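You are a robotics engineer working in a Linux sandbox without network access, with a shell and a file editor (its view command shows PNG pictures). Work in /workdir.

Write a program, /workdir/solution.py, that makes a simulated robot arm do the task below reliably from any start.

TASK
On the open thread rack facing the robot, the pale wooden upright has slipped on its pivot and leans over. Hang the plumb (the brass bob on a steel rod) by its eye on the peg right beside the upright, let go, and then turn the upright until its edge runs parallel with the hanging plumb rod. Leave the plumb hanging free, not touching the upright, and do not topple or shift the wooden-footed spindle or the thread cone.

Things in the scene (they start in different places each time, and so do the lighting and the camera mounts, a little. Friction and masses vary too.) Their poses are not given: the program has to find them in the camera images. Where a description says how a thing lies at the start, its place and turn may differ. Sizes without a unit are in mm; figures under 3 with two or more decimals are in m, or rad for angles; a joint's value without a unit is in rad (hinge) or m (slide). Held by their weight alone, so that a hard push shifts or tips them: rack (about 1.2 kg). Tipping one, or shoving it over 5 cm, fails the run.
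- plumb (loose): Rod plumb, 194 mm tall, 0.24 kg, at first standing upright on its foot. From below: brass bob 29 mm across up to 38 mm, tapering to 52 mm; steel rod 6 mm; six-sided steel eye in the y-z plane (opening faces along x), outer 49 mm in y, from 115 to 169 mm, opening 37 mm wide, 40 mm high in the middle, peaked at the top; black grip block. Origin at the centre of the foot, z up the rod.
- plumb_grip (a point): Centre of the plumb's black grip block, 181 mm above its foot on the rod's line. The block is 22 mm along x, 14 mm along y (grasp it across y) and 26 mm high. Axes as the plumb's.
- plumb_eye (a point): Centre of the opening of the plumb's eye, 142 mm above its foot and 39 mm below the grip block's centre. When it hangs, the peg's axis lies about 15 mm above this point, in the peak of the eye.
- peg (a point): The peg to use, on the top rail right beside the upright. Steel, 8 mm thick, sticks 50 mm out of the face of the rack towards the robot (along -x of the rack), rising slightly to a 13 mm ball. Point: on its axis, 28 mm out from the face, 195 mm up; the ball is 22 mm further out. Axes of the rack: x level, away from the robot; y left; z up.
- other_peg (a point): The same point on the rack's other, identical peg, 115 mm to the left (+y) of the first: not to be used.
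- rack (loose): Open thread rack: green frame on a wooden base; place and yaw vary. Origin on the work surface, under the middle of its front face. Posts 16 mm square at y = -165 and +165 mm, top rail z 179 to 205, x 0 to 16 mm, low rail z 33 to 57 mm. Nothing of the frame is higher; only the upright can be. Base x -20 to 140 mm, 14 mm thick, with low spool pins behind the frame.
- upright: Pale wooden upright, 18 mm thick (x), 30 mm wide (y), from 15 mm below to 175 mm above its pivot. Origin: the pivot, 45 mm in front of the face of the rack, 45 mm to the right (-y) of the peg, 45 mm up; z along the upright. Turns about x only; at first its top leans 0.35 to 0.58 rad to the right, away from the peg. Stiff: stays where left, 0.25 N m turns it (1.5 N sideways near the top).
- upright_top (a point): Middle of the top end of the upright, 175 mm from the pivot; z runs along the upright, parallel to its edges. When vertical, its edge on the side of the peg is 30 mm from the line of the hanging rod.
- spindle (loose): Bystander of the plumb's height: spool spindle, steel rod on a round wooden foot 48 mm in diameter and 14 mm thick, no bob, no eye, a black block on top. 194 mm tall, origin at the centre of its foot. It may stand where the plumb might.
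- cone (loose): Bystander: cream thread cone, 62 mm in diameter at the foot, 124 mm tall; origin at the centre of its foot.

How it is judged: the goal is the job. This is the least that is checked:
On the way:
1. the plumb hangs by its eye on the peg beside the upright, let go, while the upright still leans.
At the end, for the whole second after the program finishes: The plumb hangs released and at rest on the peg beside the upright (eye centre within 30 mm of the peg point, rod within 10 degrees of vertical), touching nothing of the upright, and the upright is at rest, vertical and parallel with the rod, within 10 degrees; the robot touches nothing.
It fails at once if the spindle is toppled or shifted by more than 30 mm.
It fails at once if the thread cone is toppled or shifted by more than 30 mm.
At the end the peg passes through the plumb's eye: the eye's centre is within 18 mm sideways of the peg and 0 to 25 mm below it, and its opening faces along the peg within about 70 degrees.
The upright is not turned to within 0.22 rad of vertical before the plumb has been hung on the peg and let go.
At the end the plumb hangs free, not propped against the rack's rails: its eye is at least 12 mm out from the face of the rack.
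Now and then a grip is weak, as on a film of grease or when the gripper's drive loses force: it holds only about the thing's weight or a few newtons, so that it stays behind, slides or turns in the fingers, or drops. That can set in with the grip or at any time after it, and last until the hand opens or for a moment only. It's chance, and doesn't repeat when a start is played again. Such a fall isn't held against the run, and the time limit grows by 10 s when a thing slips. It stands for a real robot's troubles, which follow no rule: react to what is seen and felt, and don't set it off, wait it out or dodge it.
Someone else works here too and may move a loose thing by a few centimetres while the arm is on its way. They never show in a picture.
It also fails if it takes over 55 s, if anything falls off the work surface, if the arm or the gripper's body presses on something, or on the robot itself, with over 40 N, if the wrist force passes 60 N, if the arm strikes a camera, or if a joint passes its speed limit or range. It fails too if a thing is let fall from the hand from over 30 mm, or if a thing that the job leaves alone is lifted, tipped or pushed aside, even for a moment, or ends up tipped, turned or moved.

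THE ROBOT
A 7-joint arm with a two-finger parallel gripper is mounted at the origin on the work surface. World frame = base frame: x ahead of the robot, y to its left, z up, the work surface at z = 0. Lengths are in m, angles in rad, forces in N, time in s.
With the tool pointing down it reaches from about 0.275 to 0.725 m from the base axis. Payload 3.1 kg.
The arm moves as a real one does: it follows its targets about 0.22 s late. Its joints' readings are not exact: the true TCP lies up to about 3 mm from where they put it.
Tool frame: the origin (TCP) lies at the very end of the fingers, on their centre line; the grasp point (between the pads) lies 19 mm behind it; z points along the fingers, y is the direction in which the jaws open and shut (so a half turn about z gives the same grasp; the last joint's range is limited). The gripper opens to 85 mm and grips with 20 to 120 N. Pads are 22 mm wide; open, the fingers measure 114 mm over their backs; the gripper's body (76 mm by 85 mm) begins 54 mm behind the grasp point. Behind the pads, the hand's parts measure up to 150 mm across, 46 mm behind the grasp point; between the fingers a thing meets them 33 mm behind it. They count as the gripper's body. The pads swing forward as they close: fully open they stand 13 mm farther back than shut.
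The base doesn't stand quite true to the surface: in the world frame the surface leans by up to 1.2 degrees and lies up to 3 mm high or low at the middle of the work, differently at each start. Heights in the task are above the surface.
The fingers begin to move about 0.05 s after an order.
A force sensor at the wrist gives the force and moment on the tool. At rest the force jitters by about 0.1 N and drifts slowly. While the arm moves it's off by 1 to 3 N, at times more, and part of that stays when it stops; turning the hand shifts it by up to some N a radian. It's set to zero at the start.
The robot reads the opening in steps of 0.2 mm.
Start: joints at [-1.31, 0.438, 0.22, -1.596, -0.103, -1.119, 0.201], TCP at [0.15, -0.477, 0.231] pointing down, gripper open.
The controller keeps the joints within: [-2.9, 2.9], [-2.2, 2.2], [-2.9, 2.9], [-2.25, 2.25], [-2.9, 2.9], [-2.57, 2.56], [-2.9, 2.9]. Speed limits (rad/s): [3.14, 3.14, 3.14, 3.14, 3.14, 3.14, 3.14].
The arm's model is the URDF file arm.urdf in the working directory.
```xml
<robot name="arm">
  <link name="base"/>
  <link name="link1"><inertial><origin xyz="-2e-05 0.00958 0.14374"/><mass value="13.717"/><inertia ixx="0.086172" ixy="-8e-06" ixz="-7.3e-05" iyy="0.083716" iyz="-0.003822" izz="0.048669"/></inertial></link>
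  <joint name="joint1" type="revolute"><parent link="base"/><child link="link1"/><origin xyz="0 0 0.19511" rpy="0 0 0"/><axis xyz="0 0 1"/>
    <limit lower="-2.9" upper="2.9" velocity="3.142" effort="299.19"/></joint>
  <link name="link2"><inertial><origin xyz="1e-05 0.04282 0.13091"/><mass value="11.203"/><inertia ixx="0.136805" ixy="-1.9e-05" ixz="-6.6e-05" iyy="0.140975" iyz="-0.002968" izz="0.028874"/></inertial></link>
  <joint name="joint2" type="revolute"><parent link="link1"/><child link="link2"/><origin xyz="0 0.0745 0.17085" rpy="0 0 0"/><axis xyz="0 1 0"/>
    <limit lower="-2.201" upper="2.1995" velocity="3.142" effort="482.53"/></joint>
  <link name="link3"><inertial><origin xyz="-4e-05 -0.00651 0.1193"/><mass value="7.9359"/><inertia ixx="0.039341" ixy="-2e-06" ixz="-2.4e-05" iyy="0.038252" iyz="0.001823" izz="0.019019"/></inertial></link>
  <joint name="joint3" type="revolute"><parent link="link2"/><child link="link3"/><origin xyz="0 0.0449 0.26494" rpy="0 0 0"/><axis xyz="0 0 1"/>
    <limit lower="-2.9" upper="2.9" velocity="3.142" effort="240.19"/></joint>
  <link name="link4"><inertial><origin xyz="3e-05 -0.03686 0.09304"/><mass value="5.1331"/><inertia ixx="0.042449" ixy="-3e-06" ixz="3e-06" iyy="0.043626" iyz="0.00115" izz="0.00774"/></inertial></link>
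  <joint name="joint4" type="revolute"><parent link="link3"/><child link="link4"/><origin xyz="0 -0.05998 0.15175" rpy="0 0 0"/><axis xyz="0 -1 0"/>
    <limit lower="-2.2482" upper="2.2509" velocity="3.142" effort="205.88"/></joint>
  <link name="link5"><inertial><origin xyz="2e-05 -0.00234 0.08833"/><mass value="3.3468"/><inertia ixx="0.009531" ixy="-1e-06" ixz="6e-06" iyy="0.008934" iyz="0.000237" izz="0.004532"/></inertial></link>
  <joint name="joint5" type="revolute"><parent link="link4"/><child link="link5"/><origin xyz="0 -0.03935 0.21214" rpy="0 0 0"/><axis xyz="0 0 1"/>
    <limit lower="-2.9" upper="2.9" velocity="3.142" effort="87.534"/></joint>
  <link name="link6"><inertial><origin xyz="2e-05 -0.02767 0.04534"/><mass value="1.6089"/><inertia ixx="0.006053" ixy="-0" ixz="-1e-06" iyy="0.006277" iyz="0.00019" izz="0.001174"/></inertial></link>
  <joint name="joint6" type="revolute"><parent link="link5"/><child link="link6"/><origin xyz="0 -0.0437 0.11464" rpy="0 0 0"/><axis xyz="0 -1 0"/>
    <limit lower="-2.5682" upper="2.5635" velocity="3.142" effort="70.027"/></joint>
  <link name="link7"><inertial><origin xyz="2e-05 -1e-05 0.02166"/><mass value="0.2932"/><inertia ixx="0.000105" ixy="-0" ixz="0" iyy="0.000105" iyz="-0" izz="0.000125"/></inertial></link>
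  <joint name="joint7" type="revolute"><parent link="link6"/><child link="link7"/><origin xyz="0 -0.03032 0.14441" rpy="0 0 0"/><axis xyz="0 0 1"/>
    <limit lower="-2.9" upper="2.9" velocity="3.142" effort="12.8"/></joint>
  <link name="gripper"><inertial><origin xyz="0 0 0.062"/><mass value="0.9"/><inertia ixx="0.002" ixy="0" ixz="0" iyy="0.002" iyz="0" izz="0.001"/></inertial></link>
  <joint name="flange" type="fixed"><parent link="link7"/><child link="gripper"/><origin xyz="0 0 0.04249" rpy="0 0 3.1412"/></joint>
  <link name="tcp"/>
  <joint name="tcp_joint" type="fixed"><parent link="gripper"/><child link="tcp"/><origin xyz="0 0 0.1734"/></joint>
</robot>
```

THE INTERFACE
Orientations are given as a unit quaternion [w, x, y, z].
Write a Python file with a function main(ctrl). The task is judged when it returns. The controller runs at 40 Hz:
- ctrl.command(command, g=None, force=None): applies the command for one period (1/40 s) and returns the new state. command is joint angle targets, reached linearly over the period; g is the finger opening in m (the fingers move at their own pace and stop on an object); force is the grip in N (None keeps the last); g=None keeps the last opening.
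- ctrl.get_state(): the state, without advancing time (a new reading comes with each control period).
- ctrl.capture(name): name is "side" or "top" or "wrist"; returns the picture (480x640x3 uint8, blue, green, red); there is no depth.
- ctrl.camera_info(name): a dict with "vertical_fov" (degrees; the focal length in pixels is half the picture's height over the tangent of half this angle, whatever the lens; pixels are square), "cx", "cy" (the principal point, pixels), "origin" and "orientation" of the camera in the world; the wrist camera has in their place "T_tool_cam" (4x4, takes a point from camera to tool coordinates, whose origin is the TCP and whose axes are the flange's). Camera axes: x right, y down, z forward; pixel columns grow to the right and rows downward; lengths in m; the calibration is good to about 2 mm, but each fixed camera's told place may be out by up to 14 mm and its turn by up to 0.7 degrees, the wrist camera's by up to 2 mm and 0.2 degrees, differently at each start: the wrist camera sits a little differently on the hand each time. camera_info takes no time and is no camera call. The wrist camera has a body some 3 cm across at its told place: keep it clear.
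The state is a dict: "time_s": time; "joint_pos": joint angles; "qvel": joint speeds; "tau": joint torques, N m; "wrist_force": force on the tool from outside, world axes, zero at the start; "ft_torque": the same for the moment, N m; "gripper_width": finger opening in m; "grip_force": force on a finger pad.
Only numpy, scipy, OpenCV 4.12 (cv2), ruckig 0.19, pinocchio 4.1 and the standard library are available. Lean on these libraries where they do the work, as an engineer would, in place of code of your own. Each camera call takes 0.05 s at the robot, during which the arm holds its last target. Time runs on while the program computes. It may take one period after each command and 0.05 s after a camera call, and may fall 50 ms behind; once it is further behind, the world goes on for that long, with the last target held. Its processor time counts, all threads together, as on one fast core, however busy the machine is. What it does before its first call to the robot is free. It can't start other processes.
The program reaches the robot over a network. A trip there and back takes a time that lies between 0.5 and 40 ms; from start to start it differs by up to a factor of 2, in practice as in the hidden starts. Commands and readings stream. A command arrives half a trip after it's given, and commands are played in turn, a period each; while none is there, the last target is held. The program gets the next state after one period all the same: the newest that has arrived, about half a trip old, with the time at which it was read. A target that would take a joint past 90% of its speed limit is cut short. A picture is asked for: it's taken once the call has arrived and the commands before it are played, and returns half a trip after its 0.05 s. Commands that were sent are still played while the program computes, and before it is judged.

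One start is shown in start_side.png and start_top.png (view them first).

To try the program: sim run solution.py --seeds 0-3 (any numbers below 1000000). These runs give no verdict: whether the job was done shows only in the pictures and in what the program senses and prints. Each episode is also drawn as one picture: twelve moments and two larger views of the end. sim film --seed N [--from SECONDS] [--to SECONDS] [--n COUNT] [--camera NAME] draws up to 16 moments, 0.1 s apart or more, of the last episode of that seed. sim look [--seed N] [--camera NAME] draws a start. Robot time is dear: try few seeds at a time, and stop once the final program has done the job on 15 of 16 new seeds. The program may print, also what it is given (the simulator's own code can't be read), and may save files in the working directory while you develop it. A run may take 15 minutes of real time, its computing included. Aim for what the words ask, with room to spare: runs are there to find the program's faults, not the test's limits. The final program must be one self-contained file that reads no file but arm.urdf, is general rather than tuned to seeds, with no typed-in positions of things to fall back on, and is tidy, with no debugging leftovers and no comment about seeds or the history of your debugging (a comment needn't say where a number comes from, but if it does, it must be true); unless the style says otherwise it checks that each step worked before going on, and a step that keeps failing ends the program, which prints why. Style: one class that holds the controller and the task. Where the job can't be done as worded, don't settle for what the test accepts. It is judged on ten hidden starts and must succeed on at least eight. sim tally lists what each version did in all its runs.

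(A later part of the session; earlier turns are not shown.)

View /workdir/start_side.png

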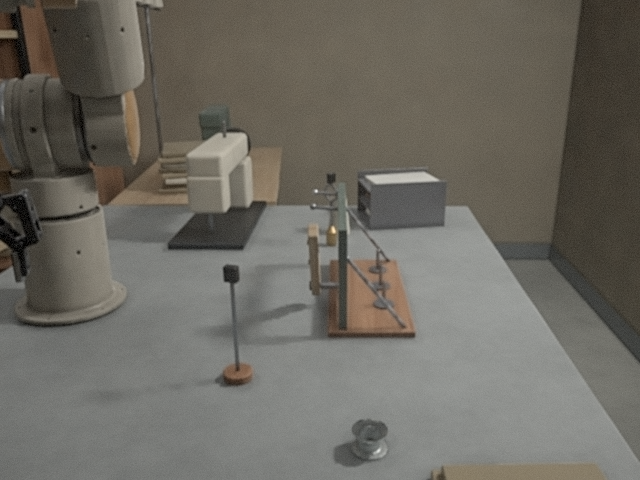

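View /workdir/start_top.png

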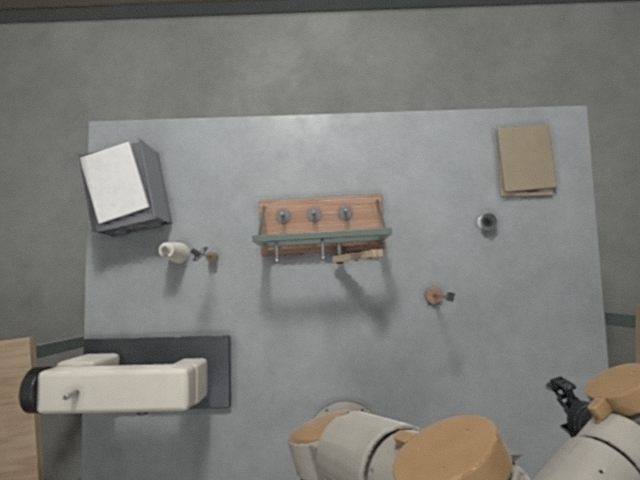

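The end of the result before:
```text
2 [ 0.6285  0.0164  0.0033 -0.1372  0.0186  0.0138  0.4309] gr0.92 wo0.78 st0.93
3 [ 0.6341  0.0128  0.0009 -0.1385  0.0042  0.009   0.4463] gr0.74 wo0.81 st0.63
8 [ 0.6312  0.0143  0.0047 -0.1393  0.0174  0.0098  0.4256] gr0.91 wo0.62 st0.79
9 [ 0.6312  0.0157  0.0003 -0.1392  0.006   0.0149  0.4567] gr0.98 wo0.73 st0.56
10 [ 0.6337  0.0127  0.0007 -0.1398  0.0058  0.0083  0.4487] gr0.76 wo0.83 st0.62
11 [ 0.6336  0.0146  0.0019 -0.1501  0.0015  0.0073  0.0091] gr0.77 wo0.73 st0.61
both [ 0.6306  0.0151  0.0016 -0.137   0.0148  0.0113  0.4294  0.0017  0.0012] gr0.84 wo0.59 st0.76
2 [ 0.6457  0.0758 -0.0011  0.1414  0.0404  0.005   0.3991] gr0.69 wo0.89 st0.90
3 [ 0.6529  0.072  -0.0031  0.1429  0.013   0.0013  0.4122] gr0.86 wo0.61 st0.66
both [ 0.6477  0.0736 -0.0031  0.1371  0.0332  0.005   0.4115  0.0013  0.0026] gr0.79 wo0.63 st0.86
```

```bash
cd /workdir; python3 - <<'E'
s=open('solution.py').read()
head=s[:s.index("    # ---- seeing")]
tail='''    # ---- seeing

    def look(self, camera="wrist"):
        if camera == "wrist":
            self.settle(0.0015)
        maps = material_maps(self.ctrl.capture(camera))
        self.state = self.ctrl.get_state()
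        info = self.ctrl.camera_info(camera)
        if camera == "wrist":
            tool = self.tool()
            pose = tool @ frame(self.camera_offset) @ info["T_tool_cam"]
        else:
            tool, pose = None, frame(info["origin"])
            pose[:3, :3] = Rotation.from_quat(info["orientation"], scalar_first=True).as_matrix()
        focal = 240 / np.tan(np.radians(info["vertical_fov"]) / 2)
        return View(pose, focal, np.array([info["cx"], info["cy"]]), maps, tool, self.state["gripper_width"])

    def rack_bodies(self):
        return [(RACK, self.rack), (UPRIGHT, self.rack @ frame(PIVOT, roll=self.lean))]

    def fit_rack(self, views, reach, tilt, others=()):
        """Bring the rack's pose and the upright's lean up to date. Returns whether they fit.

        Two views, taken with the hand turned round, also give the camera's offset on the hand.
        """
        guess = [*self.rack[:3, 3], *angles_of(self.rack), self.lean]
        spread = [0.03, 0.03, max(tilt / 3, 0.002), 0.1, tilt, tilt, 0.2]
        if len(views) > 1:
            guess, spread = guess + [0, 0], spread + [0.003, 0.003]
        x, support = fit(views, [RACK, UPRIGHT], rack_poses, guess, spread, reach, others)
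        if min(support["green"], support["wood"]) < 0.45:
            return False
        self.rack, self.lean = rack_poses(x[:7])[0], x[6]
        if len(views) > 1:
            self.camera_offset[:2] += x[7:]
        return True

    def search_rack(self, view, tilt, others=()):
        """Find the rack anew within some centimetres of where it was last seen."""
        last, offsets = relative(self.table, self.rack), np.arange(-0.07, 0.071, 0.005)
        self.rack = scan_for_rack(view, self.table, last[0, 3] + offsets, last[1, 3] + offsets,
                                  heading(last[:, 0]) + np.linspace(-0.24, 0.24, 17))
        if not self.fit_rack([view], 36, tilt, others):
            self.rack = self.table @ last
            raise Setback("the rack does not match the wrist camera's picture")

    def track_rack(self, view, plumb):
        others = [(PLUMB, plumb)]
        if not self.fit_rack([view], 12, 0.002, others):
            self.search_rack(view, 0.002, others)

    def bob_places(self, view):
        """Places on the table where the view shows something like the bob, likeliest first."""
        to_rack = relative(self.rack, self.table)
        spots = [(likeness * min(area, 5e-4), place)
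                 for place, area, likeness in blobs(view, "brass", 0.4, self.table, BOB_HEIGHT)
                 if 5e-5 < area < 2.2e-3 and 0.18 < np.linalg.norm(place) < 0.8 and place[0] > 0.1
                 and np.any(np.abs(apply(to_rack, [*place, 0])[:2] - (0.06, 0)) > (0.08, 0.18))]
        return [place for _, place in sorted(spots, key=lambda spot: -spot[0])]

    def fit_plumb(self, view, guess, spread, height=GRIP_HEIGHT, reach=12):
        """The plumb's pose near the guess, and how well it fits, from 0 to 1."""
        x, support = fit([view], [PLUMB], lambda x, _: [nudged(guess, x, height)], np.zeros(6), spread, reach,
                         self.rack_bodies())
        quality = np.mean([support[name] for name in ("brass", "black", "steel")])
        return nudged(guess, x, height), min(quality, 3 * support["steel"])

    def match_plumb(self, view, place):
        """The standing or lying plumb whose bob is at that place, or None."""
        standing = [frame((*place, 0), yaw) for yaw in np.arange(12) * np.pi / 12]
        lying = [frame((*place, BOB_RADIUS), yaw, np.pi / 2 + 0.02) @ frame((0, 0, -BOB_HEIGHT))
                 for yaw in np.arange(90) * np.pi / 45]
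        for guesses, spread in ((standing, STANDING), (lying, LYING)):
            scores = []
            for guess in guesses:
                _, material, _, normals, pixels = outline(view, [PLUMB[1:]], [self.table @ guess])
                strength = find_edges(view, material, pixels, normals, 5)[1]
                scores.append(np.minimum(strength, 0.4).sum() / max(len(pixels), 40))
            plumb, quality = max((self.fit_plumb(view, self.table @ guesses[k], spread, BOB_HEIGHT)
                                  for k in np.argsort(scores)[-2:]), key=lambda match: match[1])
            if quality > GOOD_FIT:
                return plumb
        return None

    def plumb_in_view(self, view):
        for place in self.bob_places(view)[:3]:
            plumb = self.match_plumb(view, place)
            if plumb is not None:
                return plumb
        return None

    def plumb_in_hand(self, view, expected, pixels):
        """The plumb's pose in the tool frame, or None if it is over so many pixels from that expected."""
        guess = view.tool @ expected
        plumb, quality = self.fit_plumb(view, guess, IN_HAND)
        marks = [(0, 0, EYE_HEIGHT), (0, 0, BOB_HEIGHT)]
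        shift = project(view, apply(plumb, marks)) - project(view, apply(guess, marks))
        if quality < FAIR_FIT or np.linalg.norm(shift, axis=1).max() > pixels:
            return None
        return relative(view.tool, plumb)

    def check_hold(self, view, held):
        held = self.plumb_in_hand(view, held, 4)
        if held is None:
            raise Setback("the plumb slid in the fingers")
        return held

    # ---- keeping clear

    def obstacles(self):
        """Balls (x, y, z, radius) over the table that cover the rack and the bystanders."""
        ys, zs = np.linspace(-0.165, 0.165, 12), np.linspace(0.02, 0.19, 7)
        rack = [(x, y, z) for y in ys for x, z in ((0, 0.01), (0.06, 0.01), (0.12, 0.01), (0.008, 0.045), (0.008, 0.19))]
        rack += [(0.008, y, z) for y in ys[[0, -1]] for z in zs] + [(-0.04, y, PEG[2]) for y in (0, 0.115)]
        rack += [*apply(frame(PIVOT, roll=self.lean), [(0, 0, z - 0.02) for z in zs])]
        return np.array([(*centre, 0.02) for centre in apply(relative(self.table, self.rack), rack)]
                        + [(*place, z, 0.035) for place in self.bystanders for z in zs[:-1]])

    def elbow_room(self, places):
        """Level distance from places on the table to the nearest obstacle."""
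        x, y, _, radius = self.obstacles().T
        return (np.hypot(places[..., :1] - x, places[..., 1:] - y) - radius).min(axis=-1)

    def detour(self, start, goal):
        """The via point of the shortest way across the table that keeps clear of things."""
        vias = np.vstack([(start + goal) / 2, WORK_AREA])
        share = np.linspace(0, 1, 10)[:, None, None]
        ways = np.concatenate([start + share * (vias - start), vias + share * (goal - vias)])
        crowding = np.maximum(0.075 - self.elbow_room(ways[1:]), 0) / 0.015
        steps = np.linalg.norm(np.diff(ways, axis=0), axis=2)
        return vias[np.argmin((steps * (1 + crowding ** 2)).sum(axis=0))]

    def clearance(self, path, balls):
        """Least gap between the obstacles and balls fixed in the tool frame, along a joint path."""
        obstacles, least = self.obstacles(), np.inf
        for joints in [*path[::6], path[-1]]:
            centres = apply(relative(self.table, self.forward(joints)), balls[:, :3])
            if np.any((centres[:, 0] < 0.3) & (np.abs(centres[:, 1]) > 0.18) | (np.abs(centres[:, 1]) > 0.45)):
                return -np.inf      # outside the work area, where other things stand
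            least = min(least, (cdist(centres, obstacles[:, :3]) - balls[:, 3:] - obstacles[:, 3]).min())
        return least

    # ---- finding things

    def front_side(self):
        """The way round in which the last joint can turn the camera furthest to the robot's side."""
        return 1 if heading(self.rack[:3, 3]) > heading(self.rack[:, 0]) else -1

    def look_from_front(self):
        self.opening = OPEN
        self.rise_to(0.26)
        side = self.front_side()
        self.move(self.rack @ hand((-0.07, -0.03 - 0.01 * side, 0.295), side * 2.7, 0.28), FREE)
        return self.look()

    def survey(self):
        """Find the rack, the surface and the bystanders, and note where the plumb may be."""
        top, side = self.look("top"), self.look("side")
        self.rack = scan_for_rack(top, self.table, np.arange(0.35, 0.8, 0.01), np.arange(-0.3, 0.3, 0.01),
                                  np.linspace(-0.6, 0.6, 17))
        if not self.fit_rack([top], 8, 0.003):
            raise Setback("the top camera does not show the rack")
        self.places = self.bob_places(top)[:2] + self.bob_places(side)[:1]
        self.bystanders = [place for place, area, _ in blobs(top, "wood", 0.18, self.table, 0.03)
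                           if 1.6e-3 < area < 9e-3]
        self.rise_to(0.26)
        self.move(self.rack @ hand((-0.11, 0, 0.34), 0, -0.35), FREE)
        above = self.look()
        self.search_rack(above, 0.015)
        if not self.fit_rack([above, self.look_from_front()], 16, 0.015):
            raise Setback("two views of the rack disagree")
        normal = self.rack[:3, 2]
        self.table = self.rack @ frame(yaw=-heading(self.rack[:, 0]))
        self.table[:3, 3] = normal * (normal @ self.rack[:3, 3])

    def find_plumb(self):
        """Look at the likely places, then along the front of the rack, until the plumb is seen."""
        along = apply(relative(self.table, self.rack), [(-0.12, y, 0) for y in (0, -0.25, 0.25)])[:, :2]
        self.opening = OPEN
        for place in [*self.places, *along]:
            place = place * np.clip(np.linalg.norm(place), 0.36, 0.64) / np.linalg.norm(place)
            self.rise_to(0.26)
            self.move(self.table @ hand((*place, 0.30), heading(place)), FREE)
            plumb = self.plumb_in_view(self.look())
            if plumb is not None:
                self.places = [relative(self.table, plumb)[:2, 3]]
                return plumb
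        raise Setback("the plumb is not to be seen standing or lying on the table")

    def hanging_plumb(self):
        """Look at the rack from the front. Returns the plumb in the rack's frame if it hangs on the peg."""
        view = self.look_from_front()
        rest = frame(PEG - (0, 0, EYE_DROP + EYE_HEIGHT))
        self.track_rack(view, self.rack @ rest)
        for out in (0.0, 0.012, -0.012):
            plumb, quality = self.fit_plumb(view, self.rack @ frame((-out, 0, 0)) @ rest, HANGING,
                                            EYE_HEIGHT + EYE_DROP, 16)
            if quality > FAIR_FIT:
                return relative(self.rack, plumb)
        return None

    # ---- handling the plumb

    def close_on(self, thickness, force):
        width = self.set_fingers(0.0, force)
        if not thickness - 0.004 < width < thickness + 0.002:
            raise Setback(f"the fingers closed to {1000 * width:.0f} mm, not on the plumb")
        self.held_width = width

    def release(self):
        """Open gently and draw the fingers back."""
        self.held_width = None
        self.settle()
        for opening in self.state["gripper_width"] + np.linspace(0, 0.005, 14):
            self.opening = opening
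            self.step()
        self.set_fingers(0.036)
        self.move(self.forward(self.joints) @ frame((0, 0, -0.05)), CARRY)

    def pick(self, plumb):
        """Grasp the standing plumb by its block and lift it. Returns its pose in the tool frame."""
        self.opening = AJAR
        for _ in range(4):
            if plumb[:3, 0] @ self.rack[:3, 0] < 0:
                plumb = plumb @ frame(yaw=np.pi)
            self.move(plumb @ frame((0, 0, 0.04)) @ TOP_GRASP, FREE)
            view = self.look()
            seen, quality = self.fit_plumb(view, plumb, STANDING)
            if quality > GOOD_FIT and np.linalg.norm((seen - plumb)[:3, 3]) < 0.008:
                break
            plumb = self.plumb_in_view(view)
            if plumb is None or not self.stands(plumb):
                raise Setback("the plumb no longer stands under the hand")
        else:
            raise Setback("the plumb does not keep still")
        self.move(seen @ TOP_GRASP, NEAR)
        self.settle()
        self.close_on(BLOCK_WIDTH, GRIP_FORCE)
        held = self.plumb_in_hand(self.look(), np.linalg.inv(TOP_GRASP), 14)
        if held is None:
            raise Setback("the block does not sit well between the pads")
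        self.move(self.shifted(CARRY_HEIGHT), NEAR)
        return self.check_hold(self.look(), held)

    def hang(self, held):
        """Carry the plumb to the peg, thread its eye, lower it until the peg bears it and let go."""
        def at(x, foot_height):
            return self.rack @ frame((x, 0, foot_height)) @ np.linalg.inv(held)

        start, goal = (relative(self.table, pose) for pose in (self.forward(self.joints), at(STAND_OFF, CARRY_HEIGHT)))
        via = goal.copy()
        via[:2, 3] = self.detour(start[:2, 3], goal[:2, 3])
        if np.linalg.norm((via - (start + goal) / 2)[:2, 3]) > 0.001:
            self.move(self.table @ via, CARRY)
        self.move(self.table @ goal, CARRY)
        threading = PEG[2] - EYE_HEIGHT
        for x in (-0.072, PEG[0]):
            view = self.look()
            held = self.check_hold(view, held)
            self.track_rack(view, view.tool @ held)
            self.move(at(x, threading), NEAR)
        # A plumb that slides in the fingers from here on comes to rest on the peg.
        if self.plumb_in_hand(self.look(), held, 4) is not None:
            self.move(at(PEG[0], threading - EYE_DROP + 0.005), NEAR)
        if not self.touch_down(0.014) and self.plumb_in_hand(self.look(), held, 4) is not None:
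            self.move(at(PEG[0], threading), NEAR)
            raise Setback("the peg did not take the plumb's weight")
        self.release()

    def stands(self, plumb):
        return plumb[:3, 2] @ self.table[:3, 2] > 0.9

    def plan_raising(self, plumb):
        """A grasp on the rod of the lying plumb, and the hand poses that take and stand it.

        Tries slants of the hand, places to stand the plumb and headings, and keeps the first
        that the arm can follow with room to spare, or else the roomiest.
        """
        lying = relative(self.table, plumb)
        rod, towards = apply(lying, (0, 0, ROD_HEIGHT)), heading(lying[:, 2])
        lying = frame(rod, towards, np.arccos(lying[2, 2])) @ frame((0, 0, -ROD_HEIGHT))
        free = WORK_AREA[self.elbow_room(WORK_AREA) > 0.07]
        spot = free[np.argmin(np.linalg.norm(free - rod[:2], axis=1))]
        best, most_room = None, 0.0
        for slant, flip in product(np.radians((60, 75, 50, 85)), (np.pi, 0)):
            grasp = frame((0, 0, ROD_HEIGHT), pitch=-slant) @ hand((0, 0, -0.004), flip)
            balls = np.vstack([HAND_BALLS, [(*apply(np.linalg.inv(grasp), (0, 0, z)), 0.02) for z in (0.02, 0.14, 0.18)]])
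            take = self.table @ lying @ grasp
            over = self.table @ frame((0, 0, 0.26)) @ lying @ grasp
            poses = [over, take @ frame((0, 0, -0.05)), take, self.table @ frame((0, 0, 0.045)) @ lying @ grasp]
            try:
                approach = self.plan_through(self.joints, poses)
            except Setback:
                continue
            for turn in np.radians((0, 45, -45, 90, -90, 135, -135, 180)):
                stand = self.table @ frame((*spot, 0.02), towards + turn) @ grasp
                try:
                    raising = self.plan_through(approach[-1], [stand])
                    leaving = self.plan_through(raising[-1], [frame((0, 0, -0.02)) @ stand, frame((0, 0, 0.2)) @ stand])
                except Setback:
                    continue
                room = min(self.clearance(np.vstack([approach, leaving]), HAND_BALLS), self.clearance(raising, balls))
                if room > 0.015:
                    return poses + [stand]
                if room > most_room:
                    best, most_room = poses + [stand], room
        if best is None:
            raise Failure("the fallen plumb lies where the hand cannot raise it")
        return best

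    def stand_up(self, plumb):
        """Take the lying plumb by its rod and stand it on its foot."""
        over, before, take, lifted, stand = self.plan_raising(plumb)
        self.opening = 0.026
        self.move(over, FREE)
        self.move(before, FREE)
        self.move(take, NEAR)
        self.settle()
        self.close_on(ROD_WIDTH, 100.0)
        self.move(lifted, CARRY)
        self.move(stand, SWING)
        self.move(self.shifted(-0.01), NEAR)
        if not self.touch_down(0.02, LOWER):
            raise Setback("the plumb's foot did not meet the table")
        self.places = [relative(self.table, self.tool())[:2, 3]]
        self.release()

    def by_peg(self, distance):
        return np.linalg.norm((relative(self.rack, self.tool())[:3, 3] - PEG)[:2]) < distance

    def put_down(self):
        """After a setback, stand the plumb on the table if it is still held, and free the hand."""
        try:
            if self.held_width is not None:
                if self.by_peg(0.055):
                    out = STAND_OFF - relative(self.rack, self.forward(self.joints))[0, 3]
                    self.move(frame(out * self.rack[:3, 0]) @ self.forward(self.joints), NEAR)
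                gripped_at = TIP_HEIGHT if self.held_width > ROD_WIDTH + 0.002 else ROD_HEIGHT
                height = relative(self.table, self.forward(self.joints))[2, 3]
                self.advance(self.shifted(min(gripped_at - 0.002 - height, 0)), LOWER)
        except Setback as reason:
            print(f"While putting it down, {reason}.")
        self.places = [relative(self.table, self.tool())[:2, 3]]
        self.release()

    def hang_plumb(self):
        """Get the plumb onto the peg, wherever setbacks leave it. Returns its pose in the rack's frame."""
        for _ in range(TRIES):
            try:
                plumb = self.find_plumb()
                if not self.stands(plumb):
                    self.stand_up(plumb)
                    plumb = self.find_plumb()
                if not self.stands(plumb):
                    raise Setback("the plumb fell over again")
                self.hang(self.pick(plumb))
                self.places = [relative(self.table, self.tool())[:2, 3]]
            except Setback as reason:
                print(f"Setback: {reason}.")
                self.put_down()
            plumb = self.hanging_plumb() if self.by_peg(0.04) else None
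            if plumb is not None:
                return plumb
        raise Failure(f"the plumb is not on the peg after {TRIES} tries")

    # ---- the upright

    def push_upright(self, target):
        """Turn the upright towards the peg, with the side of the shut fingers on its top corner."""
        def at(lean, gap=0.0, lift=0.0):
            corner = apply(frame(PIVOT, roll=lean), (0, -UPRIGHT_HALF_WIDTH, UPRIGHT_LENGTH))
            return self.rack @ hand(corner + (0, -PAD_HALF_WIDTH - gap, lift - 0.009), self.front_side() * np.pi / 2)

        self.opening = 0.0
        self.move(at(self.lean, 0.012, 0.055), FREE)
        self.move(at(self.lean, 0.012), CARRY)
        self.move(at(target), PUSH)
        self.settle()
        self.lean = target
        self.move(at(target, 0.008), NEAR)
        self.move(at(target, 0.015, 0.05), CARRY)

    def straighten(self, plumb):
        """Push and look again until the upright runs parallel with the hanging rod."""
        for pushes_left in range(TRIES, -1, -1):
            if plumb is None:
                raise Failure("the plumb no longer hangs on the peg")
            rod = np.arctan2(-plumb[1, 2], plumb[2, 2])
            print(f"The upright leans {np.degrees(self.lean - rod):.1f} degrees from the rod.")
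            if abs(self.lean - rod) < PARALLEL:
                return
            if self.lean < rod or not pushes_left:
                raise Failure("the upright cannot be brought parallel with the rod")
            try:
                self.push_upright(rod)
            except Setback as reason:
                print(f"Setback: {reason}.")
            plumb = self.hanging_plumb()

    def run(self):
        for tries_left in range(TRIES - 1, -1, -1):
            try:
                self.survey()
                break
            except Setback as reason:
                if not tries_left:
                    raise
                print(f"Setback: {reason}.")
        self.straighten(self.hang_plumb())
        print("Done: the plumb hangs on the peg and the upright is parallel with it.")


def main(ctrl):
    try:
        PlumbTask(ctrl).run()
    except (Failure, Setback) as reason:
        print(f"Giving up: {reason}.")
'''
s=head+tail
s=s.replace('''def plumb_quality(support):
    return (support["brass"] + support["black"] + support["steel"]) / 3


''','')
s=s.replace("from scipy.spatial import ConvexHull\n","from scipy.spatial import ConvexHull\nfrom scipy.spatial.distance import cdist\n")
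s=s.replace('''CREEP = Pace(''','''SWING = Pace(0.15, 0.4, 1.0, 15.0)
PUSH = Pace(0.05, 0.2, 0.8, 7.0)
LOWER = Pace(0.02, 0.15, 0.2, 2.0)
CREEP = Pace(''')
s=s.replace("TRAVEL_HEIGHT = 0.30\n","TRIES = 4\n")
s=s.replace("CARRY_HEIGHT = 0.027\n","CARRY_HEIGHT = 0.027        # of the plumb's foot above the table\nSTAND_OFF = -0.1            # x in the rack's frame at which the carried plumb lines up with the peg\n")
s=s.replace("BOB_HEIGHT, EYE_HEIGHT, GRIP_HEIGHT = 0.022, 0.142, 0.181","BOB_HEIGHT, ROD_HEIGHT, EYE_HEIGHT, GRIP_HEIGHT = 0.022, 0.08, 0.142, 0.181")
s=s.replace("BLOCK_WIDTH = 0.014\n","BOB_RADIUS, ROD_WIDTH, BLOCK_WIDTH = 0.0145, 0.006, 0.014\n")
s=s.replace('''PARALLEL = np.radians(1.5)
''','''PARALLEL = np.radians(2.0)

# How far a fit may be expected to move the plumb from its guess: x, y, z, yaw, pitch, roll.
STANDING = (0.01, 0.01, 0.002, 0.3, 0.003, 0.003)
LYING = (0.002, 0.01, 0.01, 0.3, 0.01, 0.1)
IN_HAND = (0.004, 0.002, 0.002, 0.02, 0.05, 0.01)
HANGING = (0.01, 0.002, 0.002, 0.2, 0.02, 0.05)
FAIR_FIT, GOOD_FIT = 0.45, 0.55

WORK_AREA = np.array([(x, y) for x in np.arange(0.3, 0.62, 0.025) for y in np.arange(-0.3, 0.31, 0.025)
                      if np.hypot(x, y) > 0.35])
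# Balls (x, y, z, radius) in the tool frame that cover the fingers, the camera and the wrist.
HAND_BALLS = np.array([(0, 0, -0.015, 0.025), (0, -0.04, -0.065, 0.033), (0, 0.04, -0.065, 0.033),
                       (0, 0, -0.12, 0.05), (0.084, 0.019, -0.143, 0.03), (0, 0, -0.2, 0.055),
                       (0, 0, -0.28, 0.065), (0, 0, -0.36, 0.09)])
''')
s=s.replace('''LINKAGE = [box("hand", (-22, 22), (-80, 80), (-90, -35))]
''','''LINKAGE = [box("hand", (-22, 22), (-80, 80), (-90, -35))]
TOP_GRASP = hand((0, 0, TIP_HEIGHT), 0)
''')
s=s.replace('''        self.holding = False
        self.table = np.eye(4)      # the work surface, with the world's x and y
        self.rack, self.lean = None, 0.465
        self.bystanders = []        # places on the table
''','''        self.held_width = None      # finger opening on the plumb, while it is held
        self.camera_offset = np.zeros(3)
        self.table = np.eye(4)      # the work surface, with the world's x and y
        self.rack, self.lean = None, np.mean(START_LEAN)
        self.places = []            # where on the table the plumb may be
        self.bystanders = []
''')
s=s.replace("PARALLEL = np","START_LEAN = (0.35, 0.58)\nPARALLEL = np")
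s=s.replace('''        if self.holding and self.state["gripper_width"] < BLOCK_WIDTH / 2:
            self.holding = False
''','''        if self.held_width is not None and self.state["gripper_width"] < self.held_width / 2:
            self.held_width = None
''')
s=s.replace('''    def touch_down(self, depth):''','''    def touch_down(self, depth, pace=CREEP):''').replace("self.shifted(-depth), CREEP)","self.shifted(-depth), pace)")
s=s.replace('''    def step(self, joints=None):''','''    def plan_through(self, joints, goals):
        path = np.array([joints])
        for goal in goals:
            path = np.vstack([path, self.plan(path[-1], goal, FREE)])
        return path

    def step(self, joints=None):''')
open('solution.py','w').write(s)
E
cat > dev/burst.py <<'E'

# swing measurement after release and at the end
def _burst(self,n=7):
    rest = frame(PEG - (0, 0, EYE_DROP + EYE_HEIGHT));vs=[]
    for i in range(n): vs.append(self.look())
    out=[project(v,apply(self.rack@rest,(0,0,.022))) for v in vs];res=[]
    for v,c in zip(vs,out):
        u,w=c.astype(int);m=v.maps['brass'][w-25:w+25,u-25:u+25];m=m*(m>.4);ys,xs=np.indices(m.shape)
        res.append(np.array([(m*xs).sum()/m.sum()+u,(m*ys).sum()/m.sum()+w])-c)
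    res=np.array(res);print('  swing px',(res-res.mean(0)).round(1).tolist())
_st=PlumbTask.straighten
def _s(self,p):
    _burst(self);_st(self,p);_burst(self)
PlumbTask.straighten=_s
E
dev/go.sh 1-4 dev/burst.py
```

```text
seed 1: ran (46.62 s, 1.48 s of it while the program computed)
  peaks (forces smoothed over 0.04 s; joint_speed as a share of its limit): {'wrist_N': 8.55, 'joint_speed': 0.68}
  printed:
      t0.1 #1 rack  0.6409 0.0920 -0.0000 0.1364 0.0012 -0.0000 0.4074 gr0.83 wo0.84 st0.05 0.04s
      t3.2 #2 rack  0.6467 0.0753 -0.0033 0.1429 0.0222 0.0028 0.4051 gr0.85 wo0.89 st0.79 0.08s
      t5.9 #3 rack  0.6490 0.0731 -0.0035 0.1415 0.0213 0.0012 0.4176 0.0016 0.0024 gr0.84 wo0.70 st0.74 0.12s
      t8.3 #4 plumb -0.0007 -0.0012 -0.0004 -0.1577 -0.0002 0.0006 br0.59 bl0.89 st0.58 0.02s
      t8.3 #4 plumb -0.0004 -0.0013 -0.0004 0.0978 -0.0002 0.0006 br0.59 bl0.89 st0.58 0.02s
      t9.8 #5 plumb -0.0009 0.0001 -0.0011 -0.0164 -0.0003 0.0011 br0.70 bl0.79 st0.62 0.02s
      t11.7 #6 plumb -0.0003 -0.0001 -0.0003 0.0017 -0.0105 0.0015 br0.57 bl1.00 st0.62 0.03s
      t12.8 #7 plumb -0.0001 -0.0000 -0.0002 0.0022 -0.0003 0.0007 br0.53 bl1.00 st0.64 0.02s
      t16.0 #8 plumb -0.0005 0.0001 -0.0003 0.0010 -0.0062 -0.0003 br0.58 bl1.00 st0.65 0.04s
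      t16.0 #8 rack  0.6520 0.0736 -0.0031 0.1368 0.0225 0.0020 0.3849 gr0.64 wo0.39 st0.77 0.09s
      t16.0 #8 rack  0.6520 0.0736 -0.0031 0.1368 0.0225 0.0020 0.3847 gr0.65 wo0.39 st0.77 0.11s
    Setback: the rack does not match the wrist camera's picture.
      t22.2 #9 plumb 0.0021 -0.0007 -0.0005 0.1221 -0.0002 0.0000 br0.62 bl0.85 st0.60 0.02s
      t22.2 #9 plumb 0.0018 -0.0015 -0.0005 -0.1005 -0.0001 0.0003 br0.67 bl0.74 st0.70 0.03s
      t23.6 #10 plumb -0.0009 0.0004 -0.0011 -0.0130 -0.0005 0.0004 br0.54 bl0.77 st0.67 0.02s
      t25.2 #11 plumb -0.0010 0.0000 -0.0002 0.0003 -0.0137 0.0001 br0.50 bl0.88 st0.64 0.02s
      t26.3 #12 plumb -0.0002 -0.0000 -0.0003 0.0004 0.0002 0.0003 br0.56 bl1.00 st0.66 0.03s
      t27.0 #13 plumb -0.0001 0.0001 -0.0003 0.0010 -0.0006 0.0004 br0.52 bl0.88 st0.64 0.04s
      t27.0 #13 rack  0.6516 0.0733 -0.0027 0.1363 0.0222 0.0018 0.3940 gr0.72 wo0.45 st0.79 0.08s
      t28.5 #14 plumb -0.0001 0.0000 -0.0002 0.0007 0.0014 0.0033 br0.44 bl0.88 st0.64 0.03s
      t28.5 #14 rack  0.6488 0.0731 -0.0042 0.1445 0.0220 0.0024 0.4196 gr0.61 wo0.69 st0.59 0.06s
      t29.8 #15 plumb 0.0001 -0.0001 0.0000 0.0001 0.0089 0.0011 br0.12 bl0.88 st0.71 0.02s
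      t36.3 #16 rack  0.6495 0.0736 -0.0042 0.1414 0.0212 0.0018 0.4200 gr0.85 wo0.69 st0.52 0.06s
      t36.3 #16 plumb 0.0021 0.0003 -0.0009 0.0156 -0.0114 0.0071 br0.81 bl0.81 st0.51 0.03s
      swing px [[-0.0, 0.7], [-0.1, 0.4], [-0.0, -0.1], [0.1, -0.5], [0.2, -0.5], [-0.0, -0.1], [-0.1, 0.1]]
    The upright leans 23.6 degrees from the rod.
      t44.3 #24 rack  0.6497 0.0733 -0.0041 0.1419 0.0200 0.0018 0.0072 gr0.86 wo0.69 st0.47 0.17s
      t44.3 #24 plumb 0.0020 0.0005 -0.0008 0.0291 -0.0119 0.0086 br0.78 bl0.81 st0.51 0.08s
    The upright leans -0.1 degrees from the rod.
      swing px [[0.1, 0.1], [-0.2, 0.2], [-0.1, -0.0], [-0.2, -0.2], [0.2, -0.0], [0.2, 0.0], [0.1, -0.0]]
    Done: the plumb hangs on the peg and the upright is parallel with it.
    end 45.1833
    /workdir/data/run_18599475.pkl
seed 2: ran (43.43 s, 1.12 s of it while the program computed)
  peaks (forces smoothed over 0.04 s; joint_speed as a share of its limit): {'wrist_N': 9.56, 'joint_speed': 0.68}; upsets: ['plumb was moved 19 mm at 11.3 s']
  printed:
      t0.1 #1 rack  0.5170 0.0716 0.0003 -0.1212 -0.0015 0.0001 0.4135 gr0.80 wo0.73 st0.09 0.04s
      t3.3 #2 rack  0.4986 0.0712 -0.0026 -0.1206 0.0059 0.0071 0.3874 gr0.79 wo0.87 st0.55 0.08s
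      t6.3 #3 rack  0.5005 0.0717 -0.0025 -0.1201 0.0050 0.0114 0.3867 0.0016 -0.0003 gr0.87 wo0.75 st0.61 0.17s
      t9.2 #4 plumb 0.0007 -0.0021 -0.0003 -0.1297 -0.0004 0.0009 br0.67 bl0.81 st0.70 0.04s
      t9.2 #4 plumb 0.0013 -0.0019 -0.0003 0.1264 -0.0004 0.0009 br0.67 bl0.81 st0.70 0.03s
      t10.7 #5 plumb -0.0018 -0.0002 -0.0009 -0.0487 -0.0001 0.0010 br0.63 bl0.82 st0.60 0.03s
      t12.3 #6 plumb 0.0015 0.0008 0.0000 -0.0001 -0.0315 0.0021 br0.10 bl0.10 st0.22 0.05s
    Setback: the block does not sit well between the pads.
      t16.0 #7 plumb -0.0024 -0.0011 -0.0004 -0.1852 -0.0004 0.0008 br0.62 bl0.85 st0.60 0.04s
      t16.0 #7 plumb -0.0020 -0.0017 -0.0004 0.0675 -0.0004 0.0008 br0.62 bl0.85 st0.57 0.04s
      t17.8 #8 plumb -0.0017 -0.0006 -0.0008 -0.0368 -0.0002 0.0011 br0.63 bl0.85 st0.64 0.03s
      t19.7 #9 plumb -0.0001 0.0008 0.0001 -0.0002 0.0015 0.0014 br0.67 bl1.00 st0.71 0.02s
      t20.8 #10 plumb 0.0000 0.0001 0.0000 -0.0009 0.0051 0.0013 br0.60 bl1.00 st0.74 0.04s
      t24.6 #11 plumb -0.0000 -0.0001 0.0000 -0.0003 -0.0020 0.0008 br0.56 bl1.00 st0.79 0.03s
      t24.6 #11 rack  0.5021 0.0733 -0.0006 -0.1172 0.0053 0.0121 0.3633 gr0.45 wo0.59 st0.51 0.06s
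      t25.6 #12 plumb -0.0000 -0.0000 0.0001 0.0004 -0.0001 0.0018 br0.61 bl1.00 st0.77 0.03s
      t25.6 #12 rack  0.5007 0.0733 -0.0006 -0.1187 0.0043 0.0122 0.3836 gr0.76 wo0.88 st0.62 0.07s
      t26.9 #13 plumb 0.0002 -0.0001 0.0001 0.0010 -0.0011 0.0003 br0.12 bl1.00 st0.81 0.02s
      t33.4 #14 rack  0.5008 0.0718 -0.0026 -0.1210 0.0033 0.0122 0.3842 gr0.94 wo0.68 st0.63 0.06s
      t33.4 #14 plumb 0.0022 -0.0008 -0.0007 -0.0579 -0.0130 -0.0005 br0.58 bl0.52 st0.45 0.02s
      swing px [[-0.0, 0.1], [-0.1, -0.0], [-0.1, -0.0], [-0.1, -0.0], [0.1, 0.1], [0.1, 0.1], [0.2, -0.2]]
    The upright leans 22.1 degrees from the rod.
      t41.2 #22 rack  0.5013 0.0755 -0.0024 -0.1384 0.0021 0.0122 0.0290 gr0.92 wo0.67 st0.57 0.10s
      t41.2 #22 plumb 0.0019 -0.0007 -0.0005 -0.0791 -0.0114 0.0062 br0.63 bl0.55 st0.55 0.04s
    The upright leans 1.4 degrees from the rod.
      swing px [[-0.3, 0.2], [-0.3, 0.1], [-0.1, -0.1], [0.2, -0.2], [0.3, -0.1], [0.1, 0.0], [-0.0, 0.0]]
    Done: the plumb hangs on the peg and the upright is parallel with it.
    end 42.0583
    /workdir/data/run_18596937.pkl
seed 3: ran (53.04 s, 1.96 s of it while the program computed)
  peaks (forces smoothed over 0.04 s; joint_speed as a share of its limit): {'wrist_N': 20.44, 'joint_speed': 0.65}; upsets: ['plumb was moved 25 mm at 7.1 s']
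  printed:
      t0.1 #1 rack  0.6736 -0.1067 0.0001 0.0206 -0.0011 0.0001 0.4512 gr0.71 wo0.82 0.03s
      t3.0 #2 rack  0.6684 -0.0930 -0.0017 0.0298 -0.0110 0.0058 0.4196 gr0.82 wo0.86 st0.56 0.08s
      t5.6 #3 rack  0.6721 -0.0967 -0.0053 0.0313 -0.0140 0.0110 0.4105 0.0020 0.0015 gr0.76 wo0.68 st0.33 0.16s
      t8.0 #4 plumb -0.0033 0.0005 -0.0000 0.0396 0.0002 0.0003 br0.38 bl0.30 st0.14 0.03s
      t8.0 #4 plumb 0.0016 -0.0025 -0.0000 -0.0757 -0.0000 0.0000 bl0.09 st0.61 0.02s
      t8.0 #4 plumb -0.0001 0.0045 0.0064 0.0116 0.0001 0.0064 br0.53 st0.12 0.02s
      t8.0 #4 plumb -0.0001 0.0021 0.0062 -0.0094 0.0000 -0.0082 br0.50 st0.11 0.02s
      t8.0 #4 plumb 0.0013 -0.0003 -0.0005 -0.1563 0.0001 -0.0007 br0.91 bl0.96 st0.81 0.02s
      t8.0 #4 plumb 0.0013 0.0000 -0.0005 0.0968 0.0001 -0.0007 br0.86 bl0.93 st0.80 0.02s
      t9.6 #5 plumb 0.0005 -0.0006 0.0006 -0.0024 -0.0003 0.0000 br0.70 bl0.80 st0.68 0.02s
      t11.2 #6 plumb -0.0002 -0.0001 0.0001 -0.0004 -0.0014 0.0003 br0.77 bl1.00 st0.77 0.04s
      t12.3 #7 plumb 0.0001 -0.0000 -0.0001 0.0002 0.0022 0.0020 br0.77 bl1.00 st0.76 0.02s
      t14.6 #8 plumb -0.0001 -0.0002 0.0000 0.0007 -0.0029 0.0014 br0.81 bl1.00 st0.72 0.03s
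      t14.6 #8 rack  0.6730 -0.0940 -0.0034 0.0273 -0.0157 0.0109 0.3458 gr0.28 wo0.57 st0.67 0.06s
      t14.6 #8 rack  0.6730 -0.0940 -0.0034 0.0274 -0.0157 0.0109 0.3462 gr0.26 wo0.57 st0.67 0.10s
    Setback: the rack does not match the wrist camera's picture.
      t20.8 #9 plumb 0.0001 -0.0001 -0.0002 -0.2220 0.0000 0.0001 br0.90 bl0.81 st0.77 0.04s
      t20.8 #9 plumb 0.0001 -0.0001 -0.0002 0.0294 0.0000 0.0001 br0.85 bl0.81 st0.77 0.03s
      t22.6 #10 plumb -0.0007 0.0002 0.0003 -0.0225 -0.0001 0.0000 br0.78 bl0.78 st0.61 0.03s
      t24.2 #11 plumb -0.0003 -0.0003 0.0000 0.0001 0.0000 0.0001 br0.72 bl1.00 st0.75 0.02s
      t25.3 #12 plumb 0.0004 0.0000 -0.0001 -0.0011 -0.0043 0.0014 br0.68 bl1.00 st0.73 0.03s
      t25.9 #13 plumb -0.0000 -0.0001 0.0000 -0.0008 -0.0007 0.0014 br0.77 bl1.00 st0.72 0.03s
      t25.9 #13 rack  0.6726 -0.0940 -0.0032 0.0307 -0.0152 0.0105 0.3426 gr0.30 wo0.58 st0.66 0.06s
      t25.9 #13 rack  0.6726 -0.0941 -0.0032 0.0307 -0.0152 0.0105 0.3424 gr0.31 wo0.58 st0.65 0.11s
    Setback: the rack does not match the wrist camera's picture.
      t30.9 #14 plumb -0.0002 0.0002 -0.0002 -0.2152 0.0000 0.0001 br0.80 bl0.78 st0.73 0.02s
      t30.9 #14 plumb -0.0003 0.0001 -0.0002 0.0375 0.0000 0.0001 br0.85 bl0.74 st0.77 0.02s
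      t32.4 #15 plumb -0.0007 -0.0001 0.0003 -0.0199 -0.0002 -0.0002 br0.74 bl0.78 st0.62 0.02s
      t34.0 #16 plumb -0.0001 -0.0002 -0.0000 0.0003 0.0010 0.0005 br0.79 bl1.00 st0.78 0.02s
      t35.1 #17 plumb 0.0000 -0.0001 -0.0000 0.0002 -0.0008 0.0013 br0.77 bl1.00 st0.74 0.02s
      t35.8 #18 plumb 0.0000 -0.0001 0.0000 -0.0002 0.0002 0.0009 br0.73 bl1.00 st0.73 0.03s
      t35.8 #18 rack  0.6726 -0.0941 -0.0036 0.0289 -0.0154 0.0108 0.3473 gr0.32 wo0.59 st0.65 0.07s
      t35.8 #18 rack  0.6726 -0.0941 -0.0036 0.0289 -0.0154 0.0108 0.3470 gr0.32 wo0.60 st0.64 0.12s
    Setback: the rack does not match the wrist camera's picture.
      t42.0 #19 plumb 0.0000 -0.0000 -0.0002 -0.2198 -0.0001 0.0001 br0.80 bl0.78 st0.74 0.04s
      t42.0 #19 plumb 0.0000 -0.0000 -0.0002 0.0333 -0.0000 0.0001 br0.80 bl0.78 st0.74 0.03s
      t43.7 #20 plumb -0.0007 -0.0001 0.0003 -0.0247 -0.0002 -0.0001 br0.77 bl0.82 st0.61 0.05s
      t45.3 #21 plumb -0.0003 -0.0003 0.0000 0.0001 0.0000 0.0001 br0.83 bl1.00 st0.75 0.04s
      t46.4 #22 plumb 0.0000 -0.0000 -0.0000 0.0002 0.0008 0.0014 br0.69 bl1.00 st0.75 0.02s
      t47.0 #23 plumb -0.0000 -0.0001 0.0000 0.0001 -0.0014 0.0005 br0.77 bl1.00 st0.75 0.04s
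      t47.0 #23 rack  0.6726 -0.0941 -0.0033 0.0289 -0.0153 0.0106 0.3438 gr0.33 wo0.60 st0.65 0.10s
      t47.0 #23 rack  0.6726 -0.0941 -0.0032 0.0289 -0.0153 0.0106 0.3435 gr0.34 wo0.60 st0.65 0.09s
    Setback: the rack does not match the wrist camera's picture.
    Giving up: the plumb is not on the peg after 4 tries.
    end 51.6083
    /workdir/data/run_18604479.pkl
seed 4: ran (34.83 s, 1.03 s of it while the program computed)
  peaks (forces smoothed over 0.04 s; joint_speed as a share of its limit): {'wrist_N': 6.19, 'joint_speed': 0.65}
  printed:
      t0.1 #1 rack  0.7020 -0.0323 -0.0005 -0.1312 0.0017 -0.0000 0.3804 gr0.82 wo0.88 st0.08 0.03s
      t3.1 #2 rack  0.7099 -0.0326 -0.0016 -0.1208 0.0161 -0.0058 0.4830 gr0.92 wo0.89 st0.82 0.08s
      t5.8 #3 rack  0.7105 -0.0336 -0.0023 -0.1204 0.0152 -0.0051 0.4844 0.0003 0.0011 gr0.90 wo0.83 st0.76 0.12s
      t8.5 #4 plumb -0.0009 0.0006 -0.0004 0.1665 -0.0003 -0.0006 br0.60 bl0.67 st0.71 0.04s
      t8.5 #4 plumb -0.0006 0.0008 -0.0005 -0.0354 -0.0004 -0.0006 br0.65 bl0.63 st0.63 0.03s
      t9.9 #5 plumb -0.0012 -0.0005 -0.0016 0.0249 -0.0000 0.0012 br0.85 bl0.77 st0.75 0.02s
      t11.5 #6 plumb -0.0002 0.0001 -0.0001 0.0015 0.0035 0.0011 br0.83 bl1.00 st0.84 0.02s
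      t12.5 #7 plumb 0.0000 -0.0000 -0.0001 0.0010 0.0054 0.0015 br0.77 bl1.00 st0.84 0.02s
      t15.4 #8 plumb -0.0001 -0.0000 -0.0001 0.0006 -0.0008 0.0006 br0.63 bl1.00 st0.83 0.04s
      t15.4 #8 rack  0.7105 -0.0336 -0.0013 -0.1191 0.0166 -0.0047 0.4466 gr0.50 wo0.73 st0.91 0.11s
      t16.7 #9 plumb 0.0001 -0.0000 0.0001 0.0011 0.0001 0.0026 br0.78 bl1.00 st0.79 0.03s
      t16.7 #9 rack  0.7104 -0.0334 -0.0022 -0.1186 0.0171 -0.0036 0.4506 gr0.85 wo0.70 st0.62 0.07s
      t18.0 #10 plumb -0.0001 -0.0002 0.0000 0.0009 -0.0048 0.0009 br0.25 bl1.00 st0.84 0.03s
      t24.4 #11 rack  0.7108 -0.0332 -0.0027 -0.1188 0.0160 -0.0039 0.4845 gr0.86 wo0.76 st0.54 0.08s
      t24.4 #11 plumb 0.0019 0.0000 -0.0008 -0.0176 -0.0127 -0.0026 br0.82 bl0.70 st0.26 0.04s
      swing px [[-0.1, -0.1], [-0.1, -0.2], [-0.1, -0.2], [0.0, -0.1], [0.1, 0.3], [0.1, 0.2], [0.0, 0.2]]
    The upright leans 27.9 degrees from the rod.
      t32.6 #19 rack  0.7110 -0.0334 -0.0027 -0.1183 0.0147 -0.0043 0.0102 gr0.84 wo0.70 st0.56 0.07s
      t32.6 #19 plumb 0.0019 0.0001 -0.0007 -0.0220 -0.0095 -0.0048 br0.81 bl0.70 st0.35 0.03s
    The upright leans 0.9 degrees from the rod.
      swing px [[0.1, 0.1], [-0.0, 0.2], [-0.1, 0.1], [0.2, 0.0], [-0.1, -0.1], [0.0, -0.2], [-0.1, -0.1]]
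    Done: the plumb hangs on the peg and the upright is parallel with it.
    end 33.4333
    /workdir/data/run_18591617.pkl
seed 1 drawn, picture: /workdir/pics/film_11_1.png
seed 2 drawn, picture: /workdir/pics/film_11_2.png
seed 3 drawn, picture: /workdir/pics/film_11_3.png
seed 4 drawn, picture: /workdir/pics/film_11_4.png
4 run
```

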